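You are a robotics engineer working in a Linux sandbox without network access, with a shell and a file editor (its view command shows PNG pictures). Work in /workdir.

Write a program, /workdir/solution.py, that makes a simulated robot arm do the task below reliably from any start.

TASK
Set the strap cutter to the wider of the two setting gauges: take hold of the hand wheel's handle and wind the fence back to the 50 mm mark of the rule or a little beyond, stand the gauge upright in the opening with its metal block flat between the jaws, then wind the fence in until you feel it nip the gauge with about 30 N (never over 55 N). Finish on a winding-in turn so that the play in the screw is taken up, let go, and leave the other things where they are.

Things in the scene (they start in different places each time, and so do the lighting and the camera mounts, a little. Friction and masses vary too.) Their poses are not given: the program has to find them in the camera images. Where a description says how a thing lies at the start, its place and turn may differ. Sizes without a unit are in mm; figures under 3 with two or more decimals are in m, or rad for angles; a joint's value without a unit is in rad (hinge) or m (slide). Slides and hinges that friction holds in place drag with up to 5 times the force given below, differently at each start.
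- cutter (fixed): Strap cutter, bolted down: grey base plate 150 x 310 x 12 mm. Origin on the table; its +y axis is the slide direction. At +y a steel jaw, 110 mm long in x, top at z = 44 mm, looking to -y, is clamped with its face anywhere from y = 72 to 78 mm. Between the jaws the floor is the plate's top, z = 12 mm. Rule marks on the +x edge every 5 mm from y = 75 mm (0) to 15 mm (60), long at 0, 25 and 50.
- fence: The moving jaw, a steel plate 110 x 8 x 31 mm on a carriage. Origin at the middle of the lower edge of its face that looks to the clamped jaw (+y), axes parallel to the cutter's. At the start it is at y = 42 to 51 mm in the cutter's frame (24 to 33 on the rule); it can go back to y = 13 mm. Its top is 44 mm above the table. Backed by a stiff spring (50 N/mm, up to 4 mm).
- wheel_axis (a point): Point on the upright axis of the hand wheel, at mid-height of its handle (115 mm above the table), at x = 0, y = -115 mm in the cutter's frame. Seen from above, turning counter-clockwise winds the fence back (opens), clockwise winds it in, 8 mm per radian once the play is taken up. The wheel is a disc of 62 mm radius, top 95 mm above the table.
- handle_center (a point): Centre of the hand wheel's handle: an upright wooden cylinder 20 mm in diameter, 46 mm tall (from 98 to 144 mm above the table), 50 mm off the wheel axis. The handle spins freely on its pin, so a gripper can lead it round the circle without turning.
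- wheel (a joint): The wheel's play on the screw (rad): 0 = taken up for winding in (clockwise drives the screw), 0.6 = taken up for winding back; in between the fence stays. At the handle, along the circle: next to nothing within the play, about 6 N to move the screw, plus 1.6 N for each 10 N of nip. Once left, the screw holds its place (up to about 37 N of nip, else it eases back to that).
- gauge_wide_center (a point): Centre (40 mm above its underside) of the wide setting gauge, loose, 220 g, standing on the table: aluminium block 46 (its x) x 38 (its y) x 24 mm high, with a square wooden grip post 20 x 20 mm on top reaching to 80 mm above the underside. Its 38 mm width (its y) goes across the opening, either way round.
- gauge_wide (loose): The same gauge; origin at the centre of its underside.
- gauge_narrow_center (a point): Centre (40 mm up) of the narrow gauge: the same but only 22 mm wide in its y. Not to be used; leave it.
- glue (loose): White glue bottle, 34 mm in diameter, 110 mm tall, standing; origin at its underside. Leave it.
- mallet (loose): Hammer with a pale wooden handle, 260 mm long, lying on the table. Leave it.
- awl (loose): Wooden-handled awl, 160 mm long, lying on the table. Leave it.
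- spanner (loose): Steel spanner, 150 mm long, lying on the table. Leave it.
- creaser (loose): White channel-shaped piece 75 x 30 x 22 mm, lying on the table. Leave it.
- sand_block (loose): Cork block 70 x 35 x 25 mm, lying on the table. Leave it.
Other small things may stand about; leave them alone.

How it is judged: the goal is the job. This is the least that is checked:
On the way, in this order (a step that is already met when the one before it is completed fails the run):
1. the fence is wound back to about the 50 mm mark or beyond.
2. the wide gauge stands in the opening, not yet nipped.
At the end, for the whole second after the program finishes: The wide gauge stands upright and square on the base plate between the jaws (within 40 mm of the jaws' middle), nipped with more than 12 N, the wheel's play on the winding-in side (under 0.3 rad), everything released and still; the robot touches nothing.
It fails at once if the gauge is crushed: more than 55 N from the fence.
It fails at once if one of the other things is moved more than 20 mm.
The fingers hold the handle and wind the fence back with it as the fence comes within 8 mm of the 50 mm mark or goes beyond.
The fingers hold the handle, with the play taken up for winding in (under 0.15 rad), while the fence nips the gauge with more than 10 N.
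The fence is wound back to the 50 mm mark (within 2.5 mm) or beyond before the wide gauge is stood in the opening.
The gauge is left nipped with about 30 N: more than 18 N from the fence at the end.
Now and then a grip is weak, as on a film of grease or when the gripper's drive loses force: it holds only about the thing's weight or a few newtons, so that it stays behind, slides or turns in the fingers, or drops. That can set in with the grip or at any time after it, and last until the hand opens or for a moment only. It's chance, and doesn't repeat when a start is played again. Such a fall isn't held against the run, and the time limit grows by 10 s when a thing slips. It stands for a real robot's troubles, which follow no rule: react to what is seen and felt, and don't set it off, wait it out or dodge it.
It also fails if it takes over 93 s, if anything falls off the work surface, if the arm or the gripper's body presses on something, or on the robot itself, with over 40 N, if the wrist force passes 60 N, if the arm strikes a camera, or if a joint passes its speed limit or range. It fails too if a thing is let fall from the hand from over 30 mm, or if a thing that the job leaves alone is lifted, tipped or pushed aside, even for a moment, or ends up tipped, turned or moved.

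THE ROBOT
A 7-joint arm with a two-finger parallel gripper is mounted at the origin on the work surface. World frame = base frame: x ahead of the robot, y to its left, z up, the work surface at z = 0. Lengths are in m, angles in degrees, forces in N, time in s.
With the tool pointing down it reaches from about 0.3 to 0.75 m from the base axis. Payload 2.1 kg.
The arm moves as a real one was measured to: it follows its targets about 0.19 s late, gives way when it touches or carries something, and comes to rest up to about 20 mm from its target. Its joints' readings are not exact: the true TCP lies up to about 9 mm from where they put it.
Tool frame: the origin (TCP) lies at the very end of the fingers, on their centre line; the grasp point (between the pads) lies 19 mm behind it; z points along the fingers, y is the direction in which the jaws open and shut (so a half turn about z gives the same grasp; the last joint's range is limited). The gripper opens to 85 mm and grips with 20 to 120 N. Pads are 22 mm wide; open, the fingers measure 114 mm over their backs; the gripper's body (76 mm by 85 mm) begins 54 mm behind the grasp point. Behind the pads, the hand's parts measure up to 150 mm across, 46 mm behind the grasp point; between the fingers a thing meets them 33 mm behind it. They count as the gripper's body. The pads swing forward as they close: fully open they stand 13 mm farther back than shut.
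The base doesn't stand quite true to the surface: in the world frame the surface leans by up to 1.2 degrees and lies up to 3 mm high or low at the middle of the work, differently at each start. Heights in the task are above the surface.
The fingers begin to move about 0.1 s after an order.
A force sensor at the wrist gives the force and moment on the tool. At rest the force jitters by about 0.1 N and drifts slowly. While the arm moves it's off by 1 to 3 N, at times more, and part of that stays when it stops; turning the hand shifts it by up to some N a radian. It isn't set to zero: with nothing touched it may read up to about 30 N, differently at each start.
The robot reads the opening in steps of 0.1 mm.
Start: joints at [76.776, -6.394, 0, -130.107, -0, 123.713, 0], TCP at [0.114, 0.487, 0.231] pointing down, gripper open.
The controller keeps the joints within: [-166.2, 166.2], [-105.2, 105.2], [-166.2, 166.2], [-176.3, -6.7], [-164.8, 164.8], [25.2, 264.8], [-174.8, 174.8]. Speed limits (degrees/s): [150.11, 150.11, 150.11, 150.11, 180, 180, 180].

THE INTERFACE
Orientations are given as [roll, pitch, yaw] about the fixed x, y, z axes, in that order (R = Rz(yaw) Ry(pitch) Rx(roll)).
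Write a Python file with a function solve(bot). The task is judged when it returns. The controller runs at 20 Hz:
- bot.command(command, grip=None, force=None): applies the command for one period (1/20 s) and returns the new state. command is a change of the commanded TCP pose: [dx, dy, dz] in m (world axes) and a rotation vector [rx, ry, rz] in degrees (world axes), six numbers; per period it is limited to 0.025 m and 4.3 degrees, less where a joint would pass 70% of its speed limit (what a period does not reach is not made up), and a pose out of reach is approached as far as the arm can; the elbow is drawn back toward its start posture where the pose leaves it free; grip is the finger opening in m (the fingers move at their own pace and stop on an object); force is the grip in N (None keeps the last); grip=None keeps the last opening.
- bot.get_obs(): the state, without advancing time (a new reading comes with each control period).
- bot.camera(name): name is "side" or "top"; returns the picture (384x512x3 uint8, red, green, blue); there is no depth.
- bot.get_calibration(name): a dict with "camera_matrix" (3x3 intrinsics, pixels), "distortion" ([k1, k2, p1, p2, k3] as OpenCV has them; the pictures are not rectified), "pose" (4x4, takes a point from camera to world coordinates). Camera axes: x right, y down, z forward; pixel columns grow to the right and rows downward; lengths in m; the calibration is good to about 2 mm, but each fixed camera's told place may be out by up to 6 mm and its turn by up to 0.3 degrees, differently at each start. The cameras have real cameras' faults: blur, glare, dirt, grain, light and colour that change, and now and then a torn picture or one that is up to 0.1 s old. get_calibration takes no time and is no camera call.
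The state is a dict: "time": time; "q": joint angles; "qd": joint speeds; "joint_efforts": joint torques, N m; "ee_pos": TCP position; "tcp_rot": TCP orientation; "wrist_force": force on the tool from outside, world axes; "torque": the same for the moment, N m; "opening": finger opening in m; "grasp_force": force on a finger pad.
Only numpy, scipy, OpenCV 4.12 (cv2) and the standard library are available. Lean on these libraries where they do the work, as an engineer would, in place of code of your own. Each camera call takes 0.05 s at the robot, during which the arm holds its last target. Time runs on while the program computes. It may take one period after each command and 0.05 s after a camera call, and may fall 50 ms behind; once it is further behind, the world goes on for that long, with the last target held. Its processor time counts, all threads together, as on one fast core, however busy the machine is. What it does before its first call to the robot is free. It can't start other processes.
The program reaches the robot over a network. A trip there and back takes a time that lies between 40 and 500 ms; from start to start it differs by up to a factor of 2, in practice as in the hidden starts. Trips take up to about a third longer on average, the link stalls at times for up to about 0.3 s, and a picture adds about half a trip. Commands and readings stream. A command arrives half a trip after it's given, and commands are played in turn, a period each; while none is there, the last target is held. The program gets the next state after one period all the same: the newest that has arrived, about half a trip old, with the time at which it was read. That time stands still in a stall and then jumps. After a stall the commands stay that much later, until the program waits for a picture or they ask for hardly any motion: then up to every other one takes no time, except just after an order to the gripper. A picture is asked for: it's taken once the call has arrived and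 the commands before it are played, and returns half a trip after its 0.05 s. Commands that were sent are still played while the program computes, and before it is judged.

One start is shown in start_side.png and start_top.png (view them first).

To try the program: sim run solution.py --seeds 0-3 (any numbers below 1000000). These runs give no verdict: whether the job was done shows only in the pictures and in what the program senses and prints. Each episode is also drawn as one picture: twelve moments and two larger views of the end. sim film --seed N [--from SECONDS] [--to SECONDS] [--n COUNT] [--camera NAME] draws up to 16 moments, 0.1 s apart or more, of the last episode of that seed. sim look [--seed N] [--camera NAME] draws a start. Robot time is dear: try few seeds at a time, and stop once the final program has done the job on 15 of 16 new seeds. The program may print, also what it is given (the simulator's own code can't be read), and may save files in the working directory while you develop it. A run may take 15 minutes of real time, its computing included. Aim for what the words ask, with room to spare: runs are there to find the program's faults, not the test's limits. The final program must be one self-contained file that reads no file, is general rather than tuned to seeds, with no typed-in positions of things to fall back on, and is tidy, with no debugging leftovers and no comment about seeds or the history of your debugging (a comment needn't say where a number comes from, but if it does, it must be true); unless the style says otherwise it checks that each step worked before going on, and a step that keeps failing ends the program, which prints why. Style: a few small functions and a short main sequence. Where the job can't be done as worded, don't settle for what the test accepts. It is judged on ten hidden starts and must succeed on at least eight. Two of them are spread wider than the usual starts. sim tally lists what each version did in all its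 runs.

View /workdir/start_side.png

View /workdir/start_top.png

```bash
cd /workdir; ls -la; sim --help; sim run --help; sim look --help; sim film --help; nproc; python3 -c "import cv2,scipy,numpy;print(cv2.__version__,scipy.__version__,numpy.__version__)"; python3 -c "import matplotlib"
```

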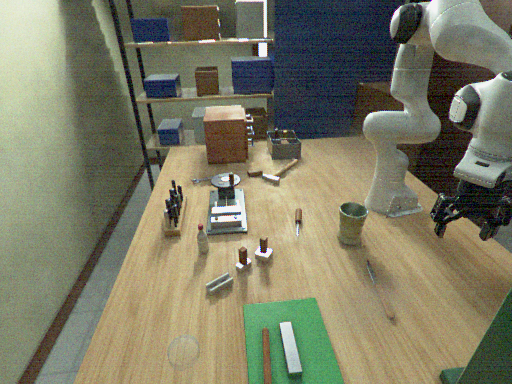

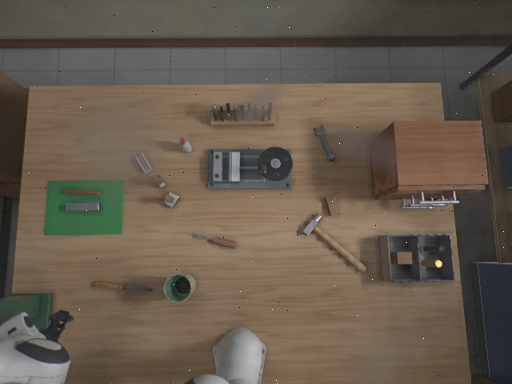

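```text
total 680
drwxr-xr-x  3 agent agent   4096 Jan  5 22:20 .
drwxr-xr-x 23 root  root    4096 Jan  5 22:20 ..
drwxr-xr-x  2 agent agent   4096 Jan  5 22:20 pics
-rw-r--r--  1 agent agent 415335 Jan  1  1970 start_side.png
-rw-r--r--  1 agent agent 264435 Jan  1  1970 start_top.png
usage: sim [-h] {run,look,film,tally} ...

positional arguments:
  {run,look,film,tally}

options:
  -h, --help            show this help message and exit
usage: sim run [-h] [--seeds SEEDS] [--film] program

positional arguments:
  program

options:
  -h, --help     show this help message and exit
  --seeds SEEDS
  --film
usage: sim look [-h] [--seed SEED] [--camera CAMERA]

options:
  -h, --help       show this help message and exit
  --seed SEED
  --camera CAMERA
usage: sim film [-h] [--seed SEED] [--from START] [--to STOP] [--n N]
                [--camera CAMERA]

options:
  -h, --help       show this help message and exit
  --seed SEED
  --from START
  --to STOP
  --n N
  --camera CAMERA
4
4.12.0 1.16.1 2.3.5
Traceback (most recent call last):
  File "<string>", line 1, in <module>
    import matplotlib
ModuleNotFoundError: No module named 'matplotlib'
```

```bash
cd /workdir; for s in 1 2 3; do sim look --seed $s; done; ls -la pics; sim tally
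```

```bash
cd /workdir; python3 -c "
import cv2,numpy as np
a=cv2.imread('start_top.png')[120:230,130:310];b=cv2.imread('start_side.png')[160:280,160:340]
cv2.imwrite('z.png',np.vstack([cv2.resize(x,None,fx=6,fy=6,interpolation=cv2.INTER_CUBIC) for x in (a,b)]))"
```

View /workdir/z.png

```text
picture: /workdir/pics/look_1.png
picture: /workdir/pics/look_2.png
picture: /workdir/pics/look_3.png
total 868
drwxr-xr-x 2 agent agent   4096 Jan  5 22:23 .
drwxr-xr-x 3 agent agent   4096 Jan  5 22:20 ..
-rw-r--r-- 1 agent agent 275922 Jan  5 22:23 look_1.png
-rw-r--r-- 1 agent agent 284780 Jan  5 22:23 look_2.png
-rw-r--r-- 1 agent agent 312707 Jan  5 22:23 look_3.png
no runs yet
```

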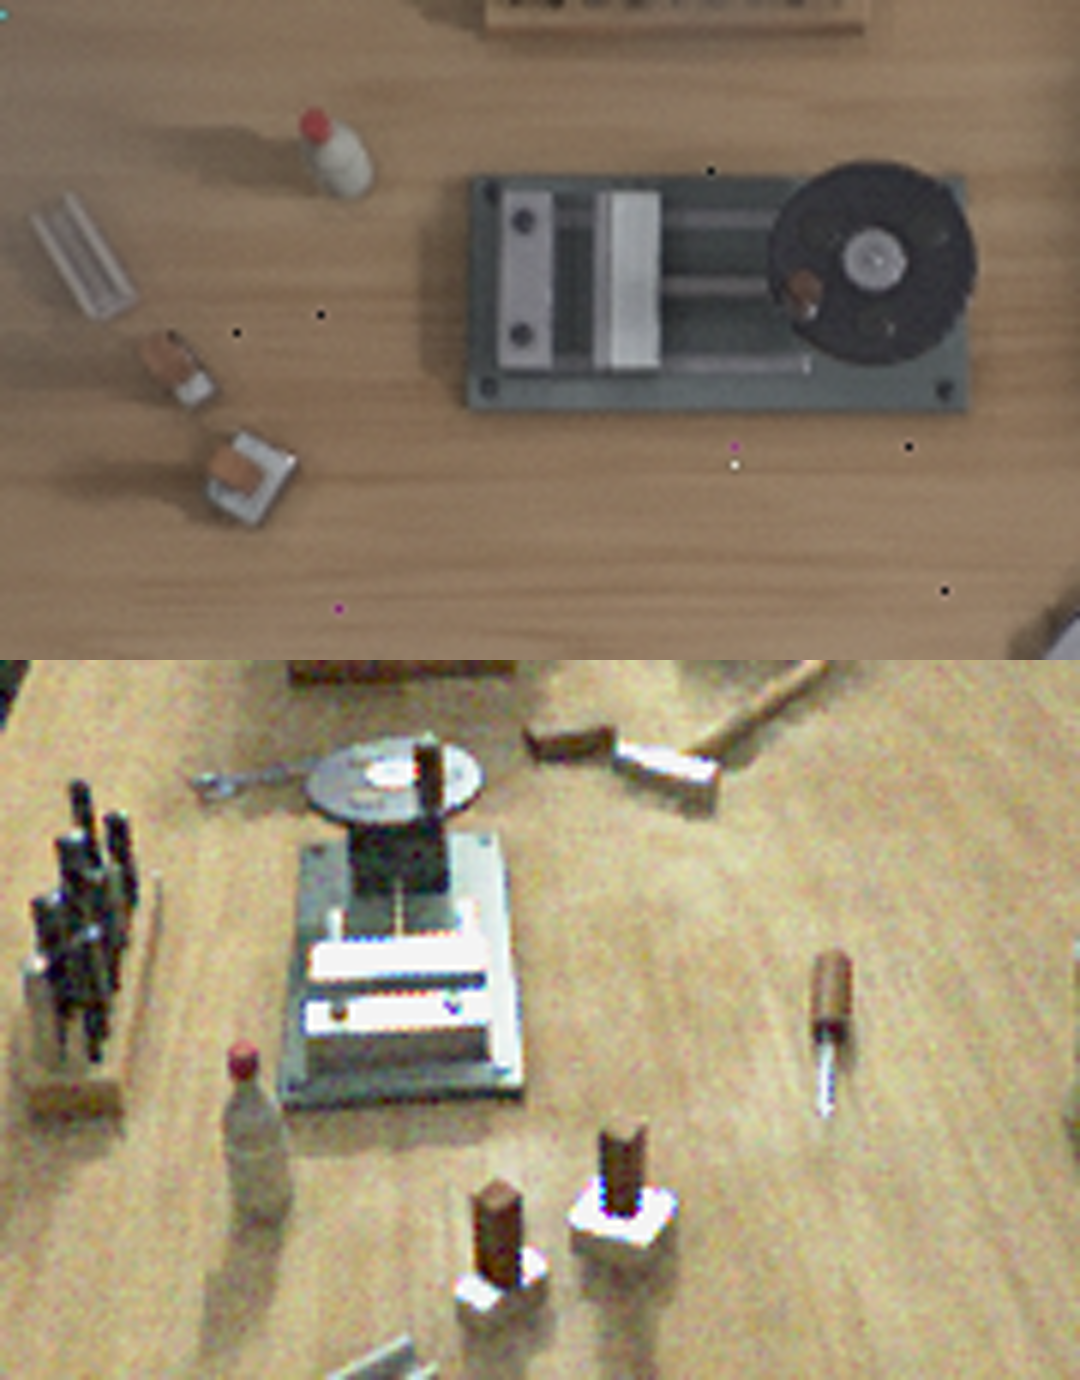

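View /workdir/pics/look_1.png

View /workdir/pics/look_2.png

View /workdir/pics/look_3.png

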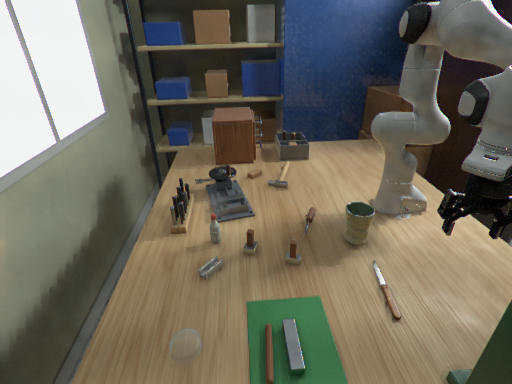

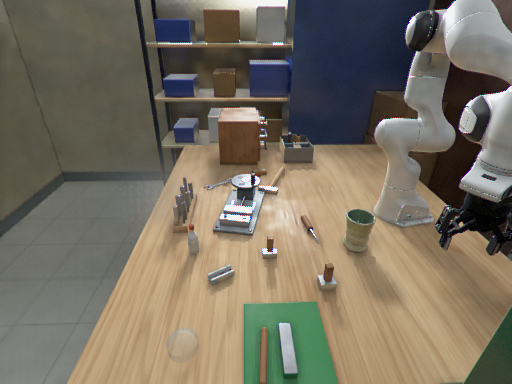

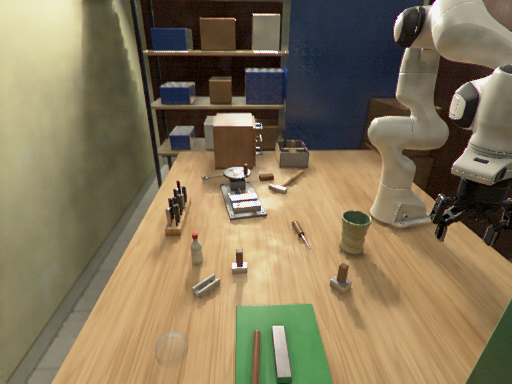

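```bash
cd /workdir; mkdir -p data; cat > grab.py <<'E'
import numpy as np, pickle, hashlib
def solve(bot):
    d={'cal':{n:bot.get_calibration(n) for n in('top','side')},'obs':bot.get_obs(),'top':[],'side':[]}
    ts=[]
    for i in range(3):
        for n in('top','side'):
            d[n].append(bot.camera(n)); ts.append(round(bot.get_obs()['time'],2))
    h=hashlib.md5(np.asarray(d['cal']['top']['pose']).tobytes()).hexdigest()[:6]
    pickle.dump(d,open('/workdir/data/%s.pkl'%h,'wb'))
    print('ID',h,ts)
E
time sim run grab.py --seeds 0-3; ls data pics
```

```text
seed 0: ran (1.97 s)
  peaks (forces smoothed over 0.04 s; joint_speed as a share of its limit): {'wrist_N': 0.04, 'joint_speed': 0.0}
  printed:
    ID 878c38 [0.09, 0.21, 0.32, 0.43, 0.54, 0.66]
seed 1: ran (2.05 s)
  peaks (forces smoothed over 0.04 s; joint_speed as a share of its limit): {'wrist_N': 0.06, 'joint_speed': 0.0}
  printed:
    ID 1bbc08 [0.1, 0.23, 0.35, 0.47, 0.6, 0.72]
seed 2: ran (2.01 s)
  peaks (forces smoothed over 0.04 s; joint_speed as a share of its limit): {'wrist_N': 0.04, 'joint_speed': 0.0}
  printed:
    ID 51be46 [0.1, 0.22, 0.33, 0.44, 0.56, 0.69]
seed 3: ran (2.04 s)
  peaks (forces smoothed over 0.04 s; joint_speed as a share of its limit): {'wrist_N': 0.04, 'joint_speed': 0.0}
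  printed:
    ID 48a82f [0.1, 0.23, 0.34, 0.47, 0.59, 0.72]
4 run
data:
1bbc08.pkl
48a82f.pkl
51be46.pkl
878c38.pkl

pics:
look_1.png
look_2.png
look_3.png

real	0m4.639s
user	0m0.022s
sys	0m0.000s
```

```bash
cd /workdir; i=0; for h in 878c38 1bbc08 51be46 48a82f; do mv data/$h.pkl data/s$i.pkl; i=$((i+1)); done
sim run grab.py --seeds 4-23 > g.log; grep -E "ID" g.log; i=4; for h in $(grep ID g.log | awk '{print $2}'); do mv data/$h.pkl data/s$i.pkl; i=$((i+1)); done
python3 -c "
import pickle,numpy as np,cv2
np.set_printoptions(precision=4,suppress=True)
for s in (0,1):
  d=pickle.load(open('data/s%d.pkl'%s,'rb'));print(d['cal'],d['obs'])
for k in range(2):
  T=[]
  for s in range(12*k,12*k+12):
    d=pickle.load(open('data/s%d.pkl'%s,'rb'));T.append(cv2.resize(np.median(d['top'],0).astype('uint8')[80:290,90:370,::-1],None,fx=2,fy=2,interpolation=cv2.INTER_CUBIC))
  cv2.imwrite('z%d.png'%k,np.vstack([np.hstack(T[i:i+3]) for i in range(0,12,3)]))
"
```

View /workdir/z0.png

View /workdir/z1.png

```text
    ID baa4c7 [0.1, 0.21, 0.32, 0.42, 0.54, 0.65]
    ID 32e02e [0.1, 0.22, 0.33, 0.45, 0.57, 0.68]
    ID cccbbb [0.11, 0.25, 0.38, 0.52, 0.65, 0.79]
    ID b7a9c2 [0.1, 0.21, 0.33, 0.44, 0.56, 0.67]
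    ID 3f54f1 [0.1, 0.23, 0.34, 0.47, 0.58, 0.71]
    ID 81ed94 [0.1, 0.23, 0.37, 0.49, 0.62, 0.72]
    ID 54b852 [0.12, 0.25, 0.39, 0.53, 0.66, 0.81]
    ID f351be [0.1, 0.22, 0.33, 0.44, 0.56, 0.68]
    ID 14fa49 [0.12, 0.27, 0.42, 0.57, 0.72, 0.88]
    ID a63052 [0.09, 0.21, 0.32, 0.42, 0.54, 0.65]
    ID 7b27f2 [0.11, 0.26, 0.39, 0.53, 0.68, 0.81]
    ID e10534 [0.09, 0.21, 0.32, 0.42, 0.54, 0.65]
    ID 40ec40 [0.11, 0.24, 0.38, 0.51, 0.64, 0.78]
    ID 0f260d [0.12, 0.28, 0.43, 0.59, 0.74, 0.9]
    ID 0e8b17 [0.12, 0.25, 0.38, 0.52, 0.66, 0.79]
    ID d8c117 [0.12, 0.27, 0.42, 0.57, 0.71, 0.86]
    ID 833928 [0.11, 0.24, 0.38, 0.51, 0.64, 0.78]
    ID 7aeec1 [0.12, 0.25, 0.39, 0.53, 0.67, 0.81]
    ID 9353c7 [0.09, 0.21, 0.33, 0.43, 0.55, 0.66]
    ID 910303 [0.1, 0.23, 0.34, 0.47, 0.59, 0.72]
{'top': {'camera_matrix': array([[369.1627,   0.    , 255.5   ],
       [  0.    , 369.1627, 191.5   ],
       [  0.    ,   0.    ,   1.    ]]), 'distortion': array([-0.,  0.,  0.,  0.,  0.]), 'pose': array([[-0.0073, -0.9838,  0.1792,  0.309 ],
       [-0.9999,  0.0089,  0.0083, -0.0781],
       [-0.0097, -0.1792, -0.9838,  1.3584],
       [ 0.    ,  0.    ,  0.    ,  1.    ]])}, 'side': {'camera_matrix': array([[293.384,   0.   , 256.524],
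       [  0.   , 293.432, 185.292],
       [  0.   ,   0.   ,   1.   ]]), 'distortion': array([-0.0328,  0.0366, -0.0002,  0.    , -0.0126]), 'pose': array([[-0.9987,  0.005 , -0.0506,  0.5985],
       [ 0.0469,  0.4709, -0.8809,  0.9434],
       [ 0.0194, -0.8822, -0.4705,  0.6368],
       [ 0.    ,  0.    ,  0.    ,  1.    ]])}} {'time': 0.0, 'q': array([  76.7753,   -6.0642,    0.0019, -130.0754,   -0.0005,  123.7152,
          0.0019]), 'qd': array([-0.1157, -0.0445, -0.0909, -0.0139,  0.051 ,  0.1684,  0.0431]), 'joint_efforts': array([ -0.0839, -27.9639,  -0.1999,  23.2242,   0.6587,   2.5095,
        -0.0593]), 'ee_pos': array([0.1143, 0.4864, 0.2287]), 'tcp_rot': array([179.9993,   0.296 ,  76.7757]), 'wrist_force': array([  3.3715,   6.4188, -10.7476]), 'torque': array([ 0.1659, -0.2136, -0.0787]), 'grasp_force': 0.0, 'opening': 0.08537600000000001}
{'top': {'camera_matrix': array([[369.1627,   0.    , 255.5   ],
       [  0.    , 369.1627, 191.5   ],
       [  0.    ,   0.    ,   1.    ]]), 'distortion': array([-0.,  0.,  0.,  0.,  0.]), 'pose': array([[-0.0199, -0.9851,  0.1706,  0.3139],
       [-0.9998,  0.0202,  0.0001, -0.0509],
       [-0.0035, -0.1705, -0.9853,  1.3805],
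       [ 0.    ,  0.    ,  0.    ,  1.    ]])}, 'side': {'camera_matrix': array([[293.384,   0.   , 256.524],
       [  0.   , 293.432, 185.292],
       [  0.   ,   0.   ,   1.   ]]), 'distortion': array([-0.0328,  0.0366, -0.0002,  0.    , -0.0126]), 'pose': array([[-0.9975,  0.0359, -0.0615,  0.6083],
       [ 0.0711,  0.4652, -0.8823,  0.9655],
       [-0.003 , -0.8845, -0.4666,  0.635 ],
       [ 0.    ,  0.    ,  0.    ,  1.    ]])}} {'time': 0.0, 'q': array([  76.7766,   -6.0604,    0.0002, -130.0763,   -0.0003,  123.7189,
         -0.0005]), 'qd': array([-0.1051,  0.0219,  0.1211,  0.111 ,  0.0639,  0.0849,  0.042 ]), 'joint_efforts': array([ -0.4459, -27.5583,  -0.5961,  23.3699,   0.6665,   2.5451,
        -0.0599]), 'ee_pos': array([0.1143, 0.4864, 0.2287]), 'tcp_rot': array([179.9998,   0.297 ,  76.7774]), 'wrist_force': array([ 0.939 , -6.1629, -2.7726]), 'torque': array([-0.0671,  0.0046, -0.0606]), 'grasp_force': 0.0, 'opening': 0.08537600000000001}
```

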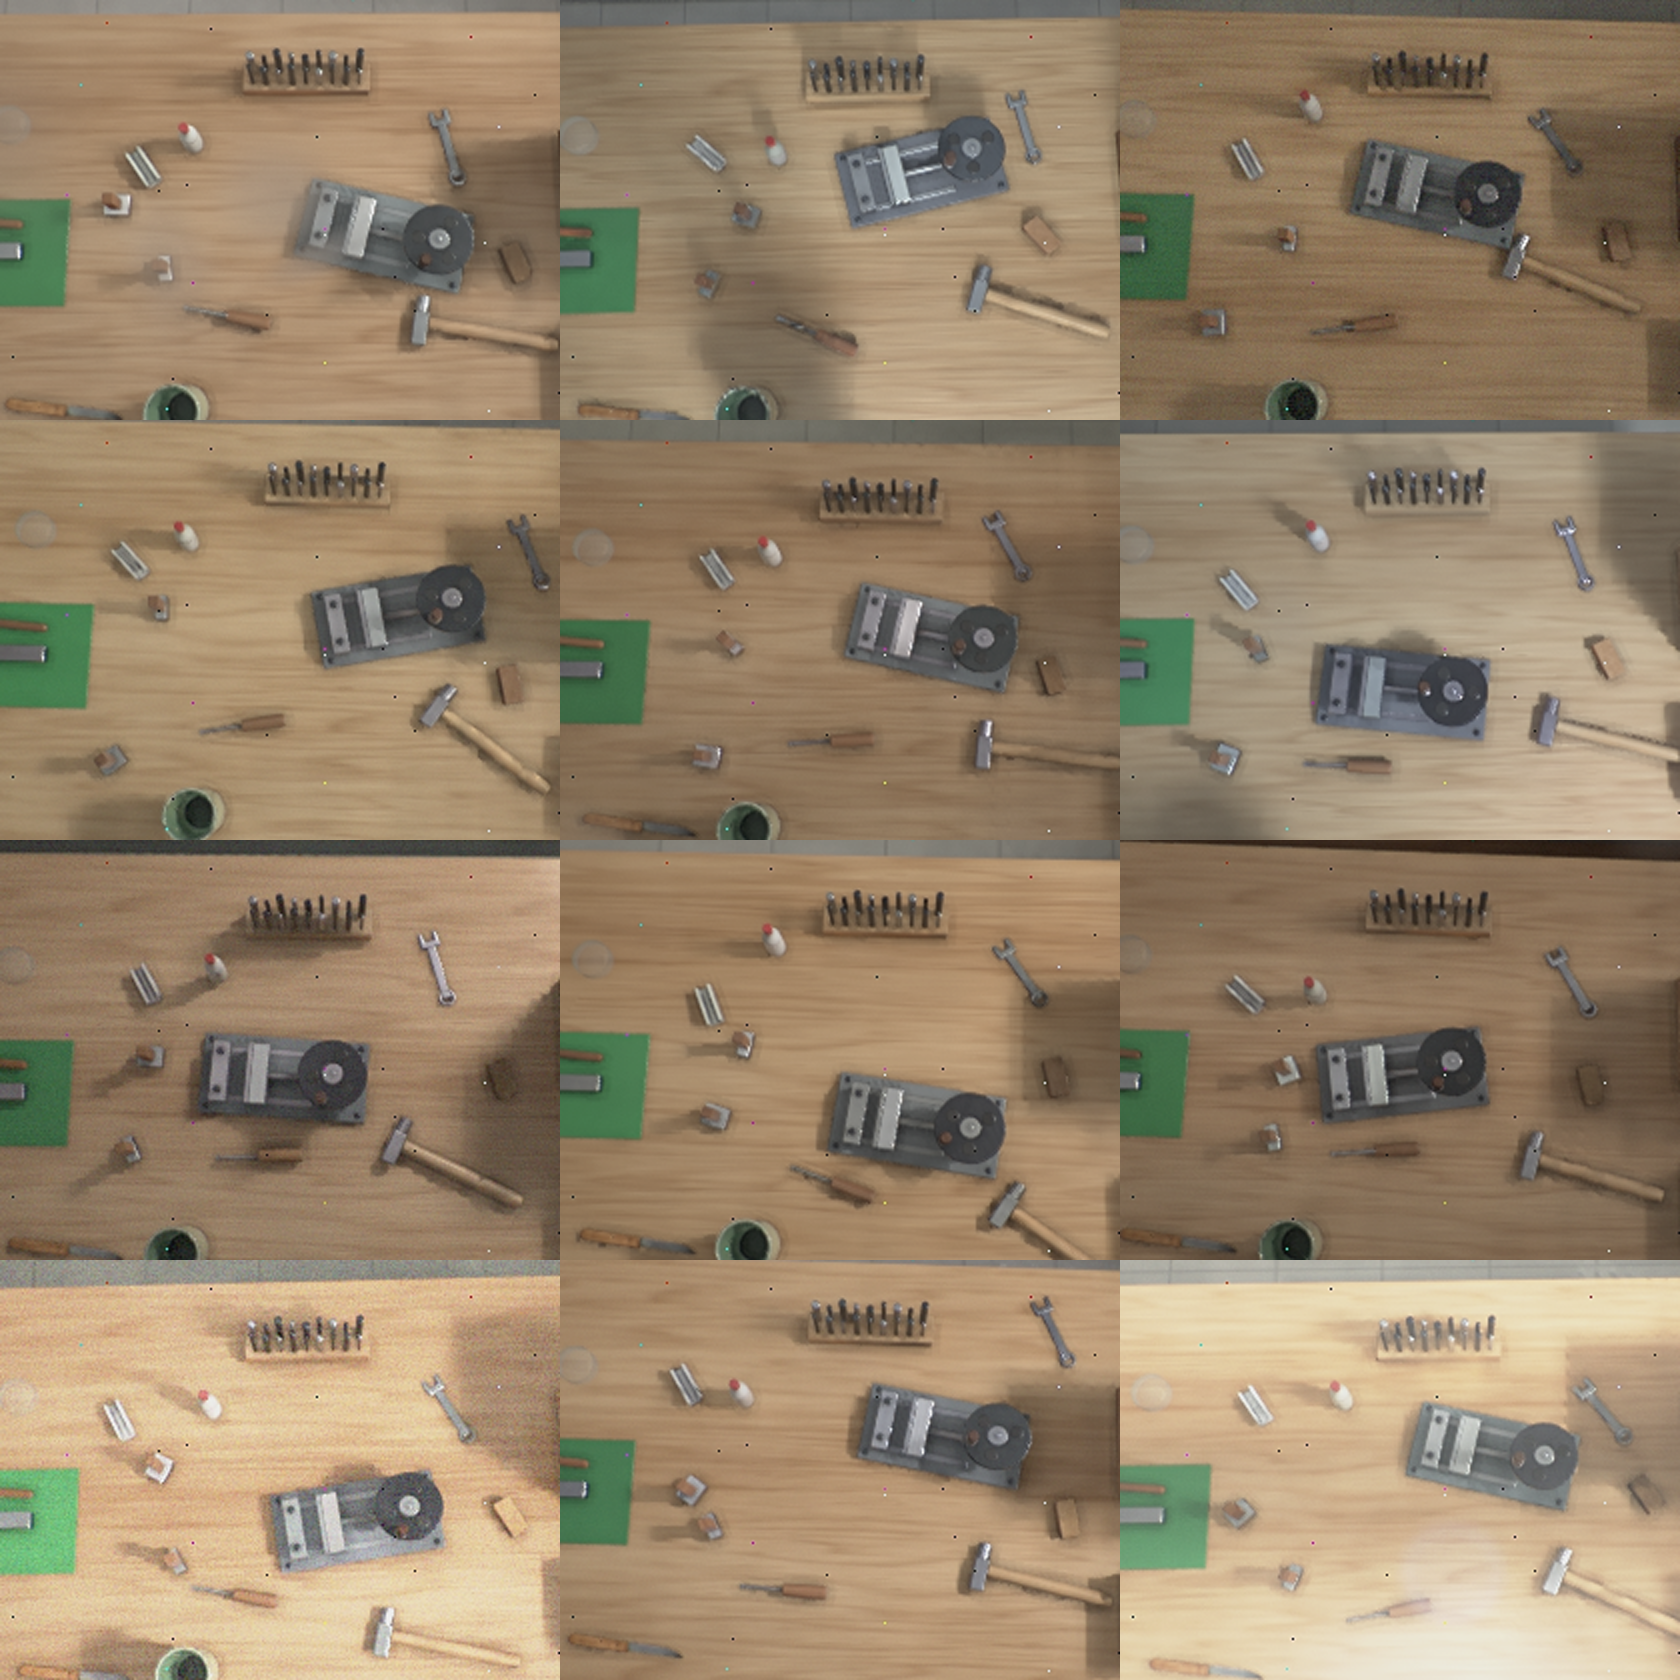

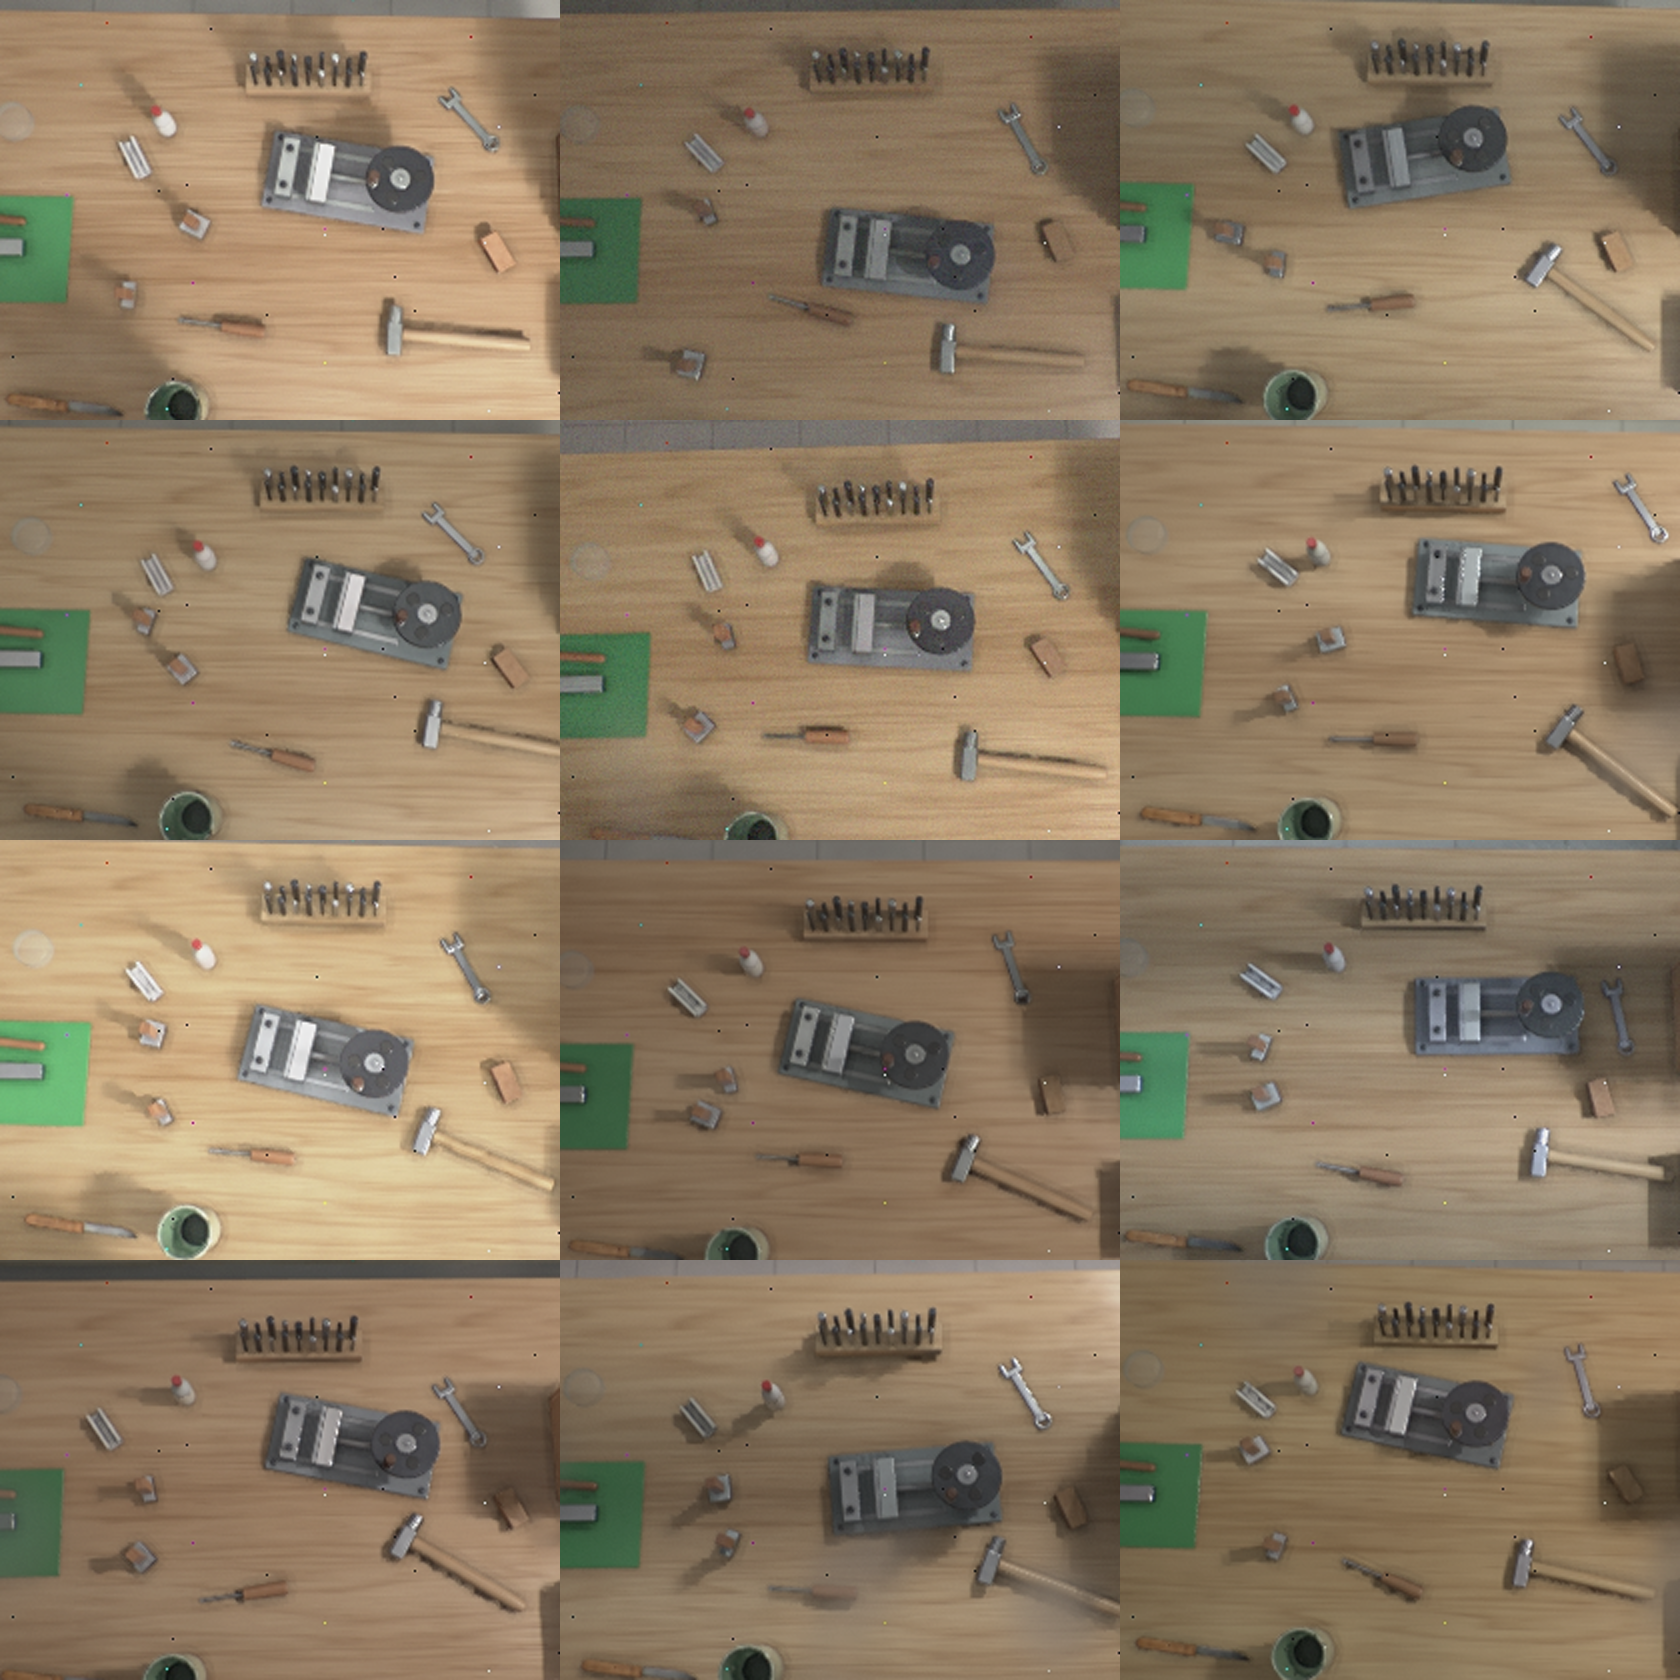

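```bash
cd /workdir; python3 -c "
import pickle,numpy as np,cv2
for k in range(1):
  T=[]
  for s in range(12*k,12*k+12):
    d=pickle.load(open('data/s%d.pkl'%s,'rb'));T.append(cv2.resize(np.median(d['side'],0).astype('uint8')[160:305,180:365,::-1],None,fx=3,fy=3,interpolation=cv2.INTER_CUBIC))
  cv2.imwrite('z%d.png'%k,np.vstack([np.hstack(T[i:i+3]) for i in range(0,12,3)]))
"
```

View /workdir/z0.png

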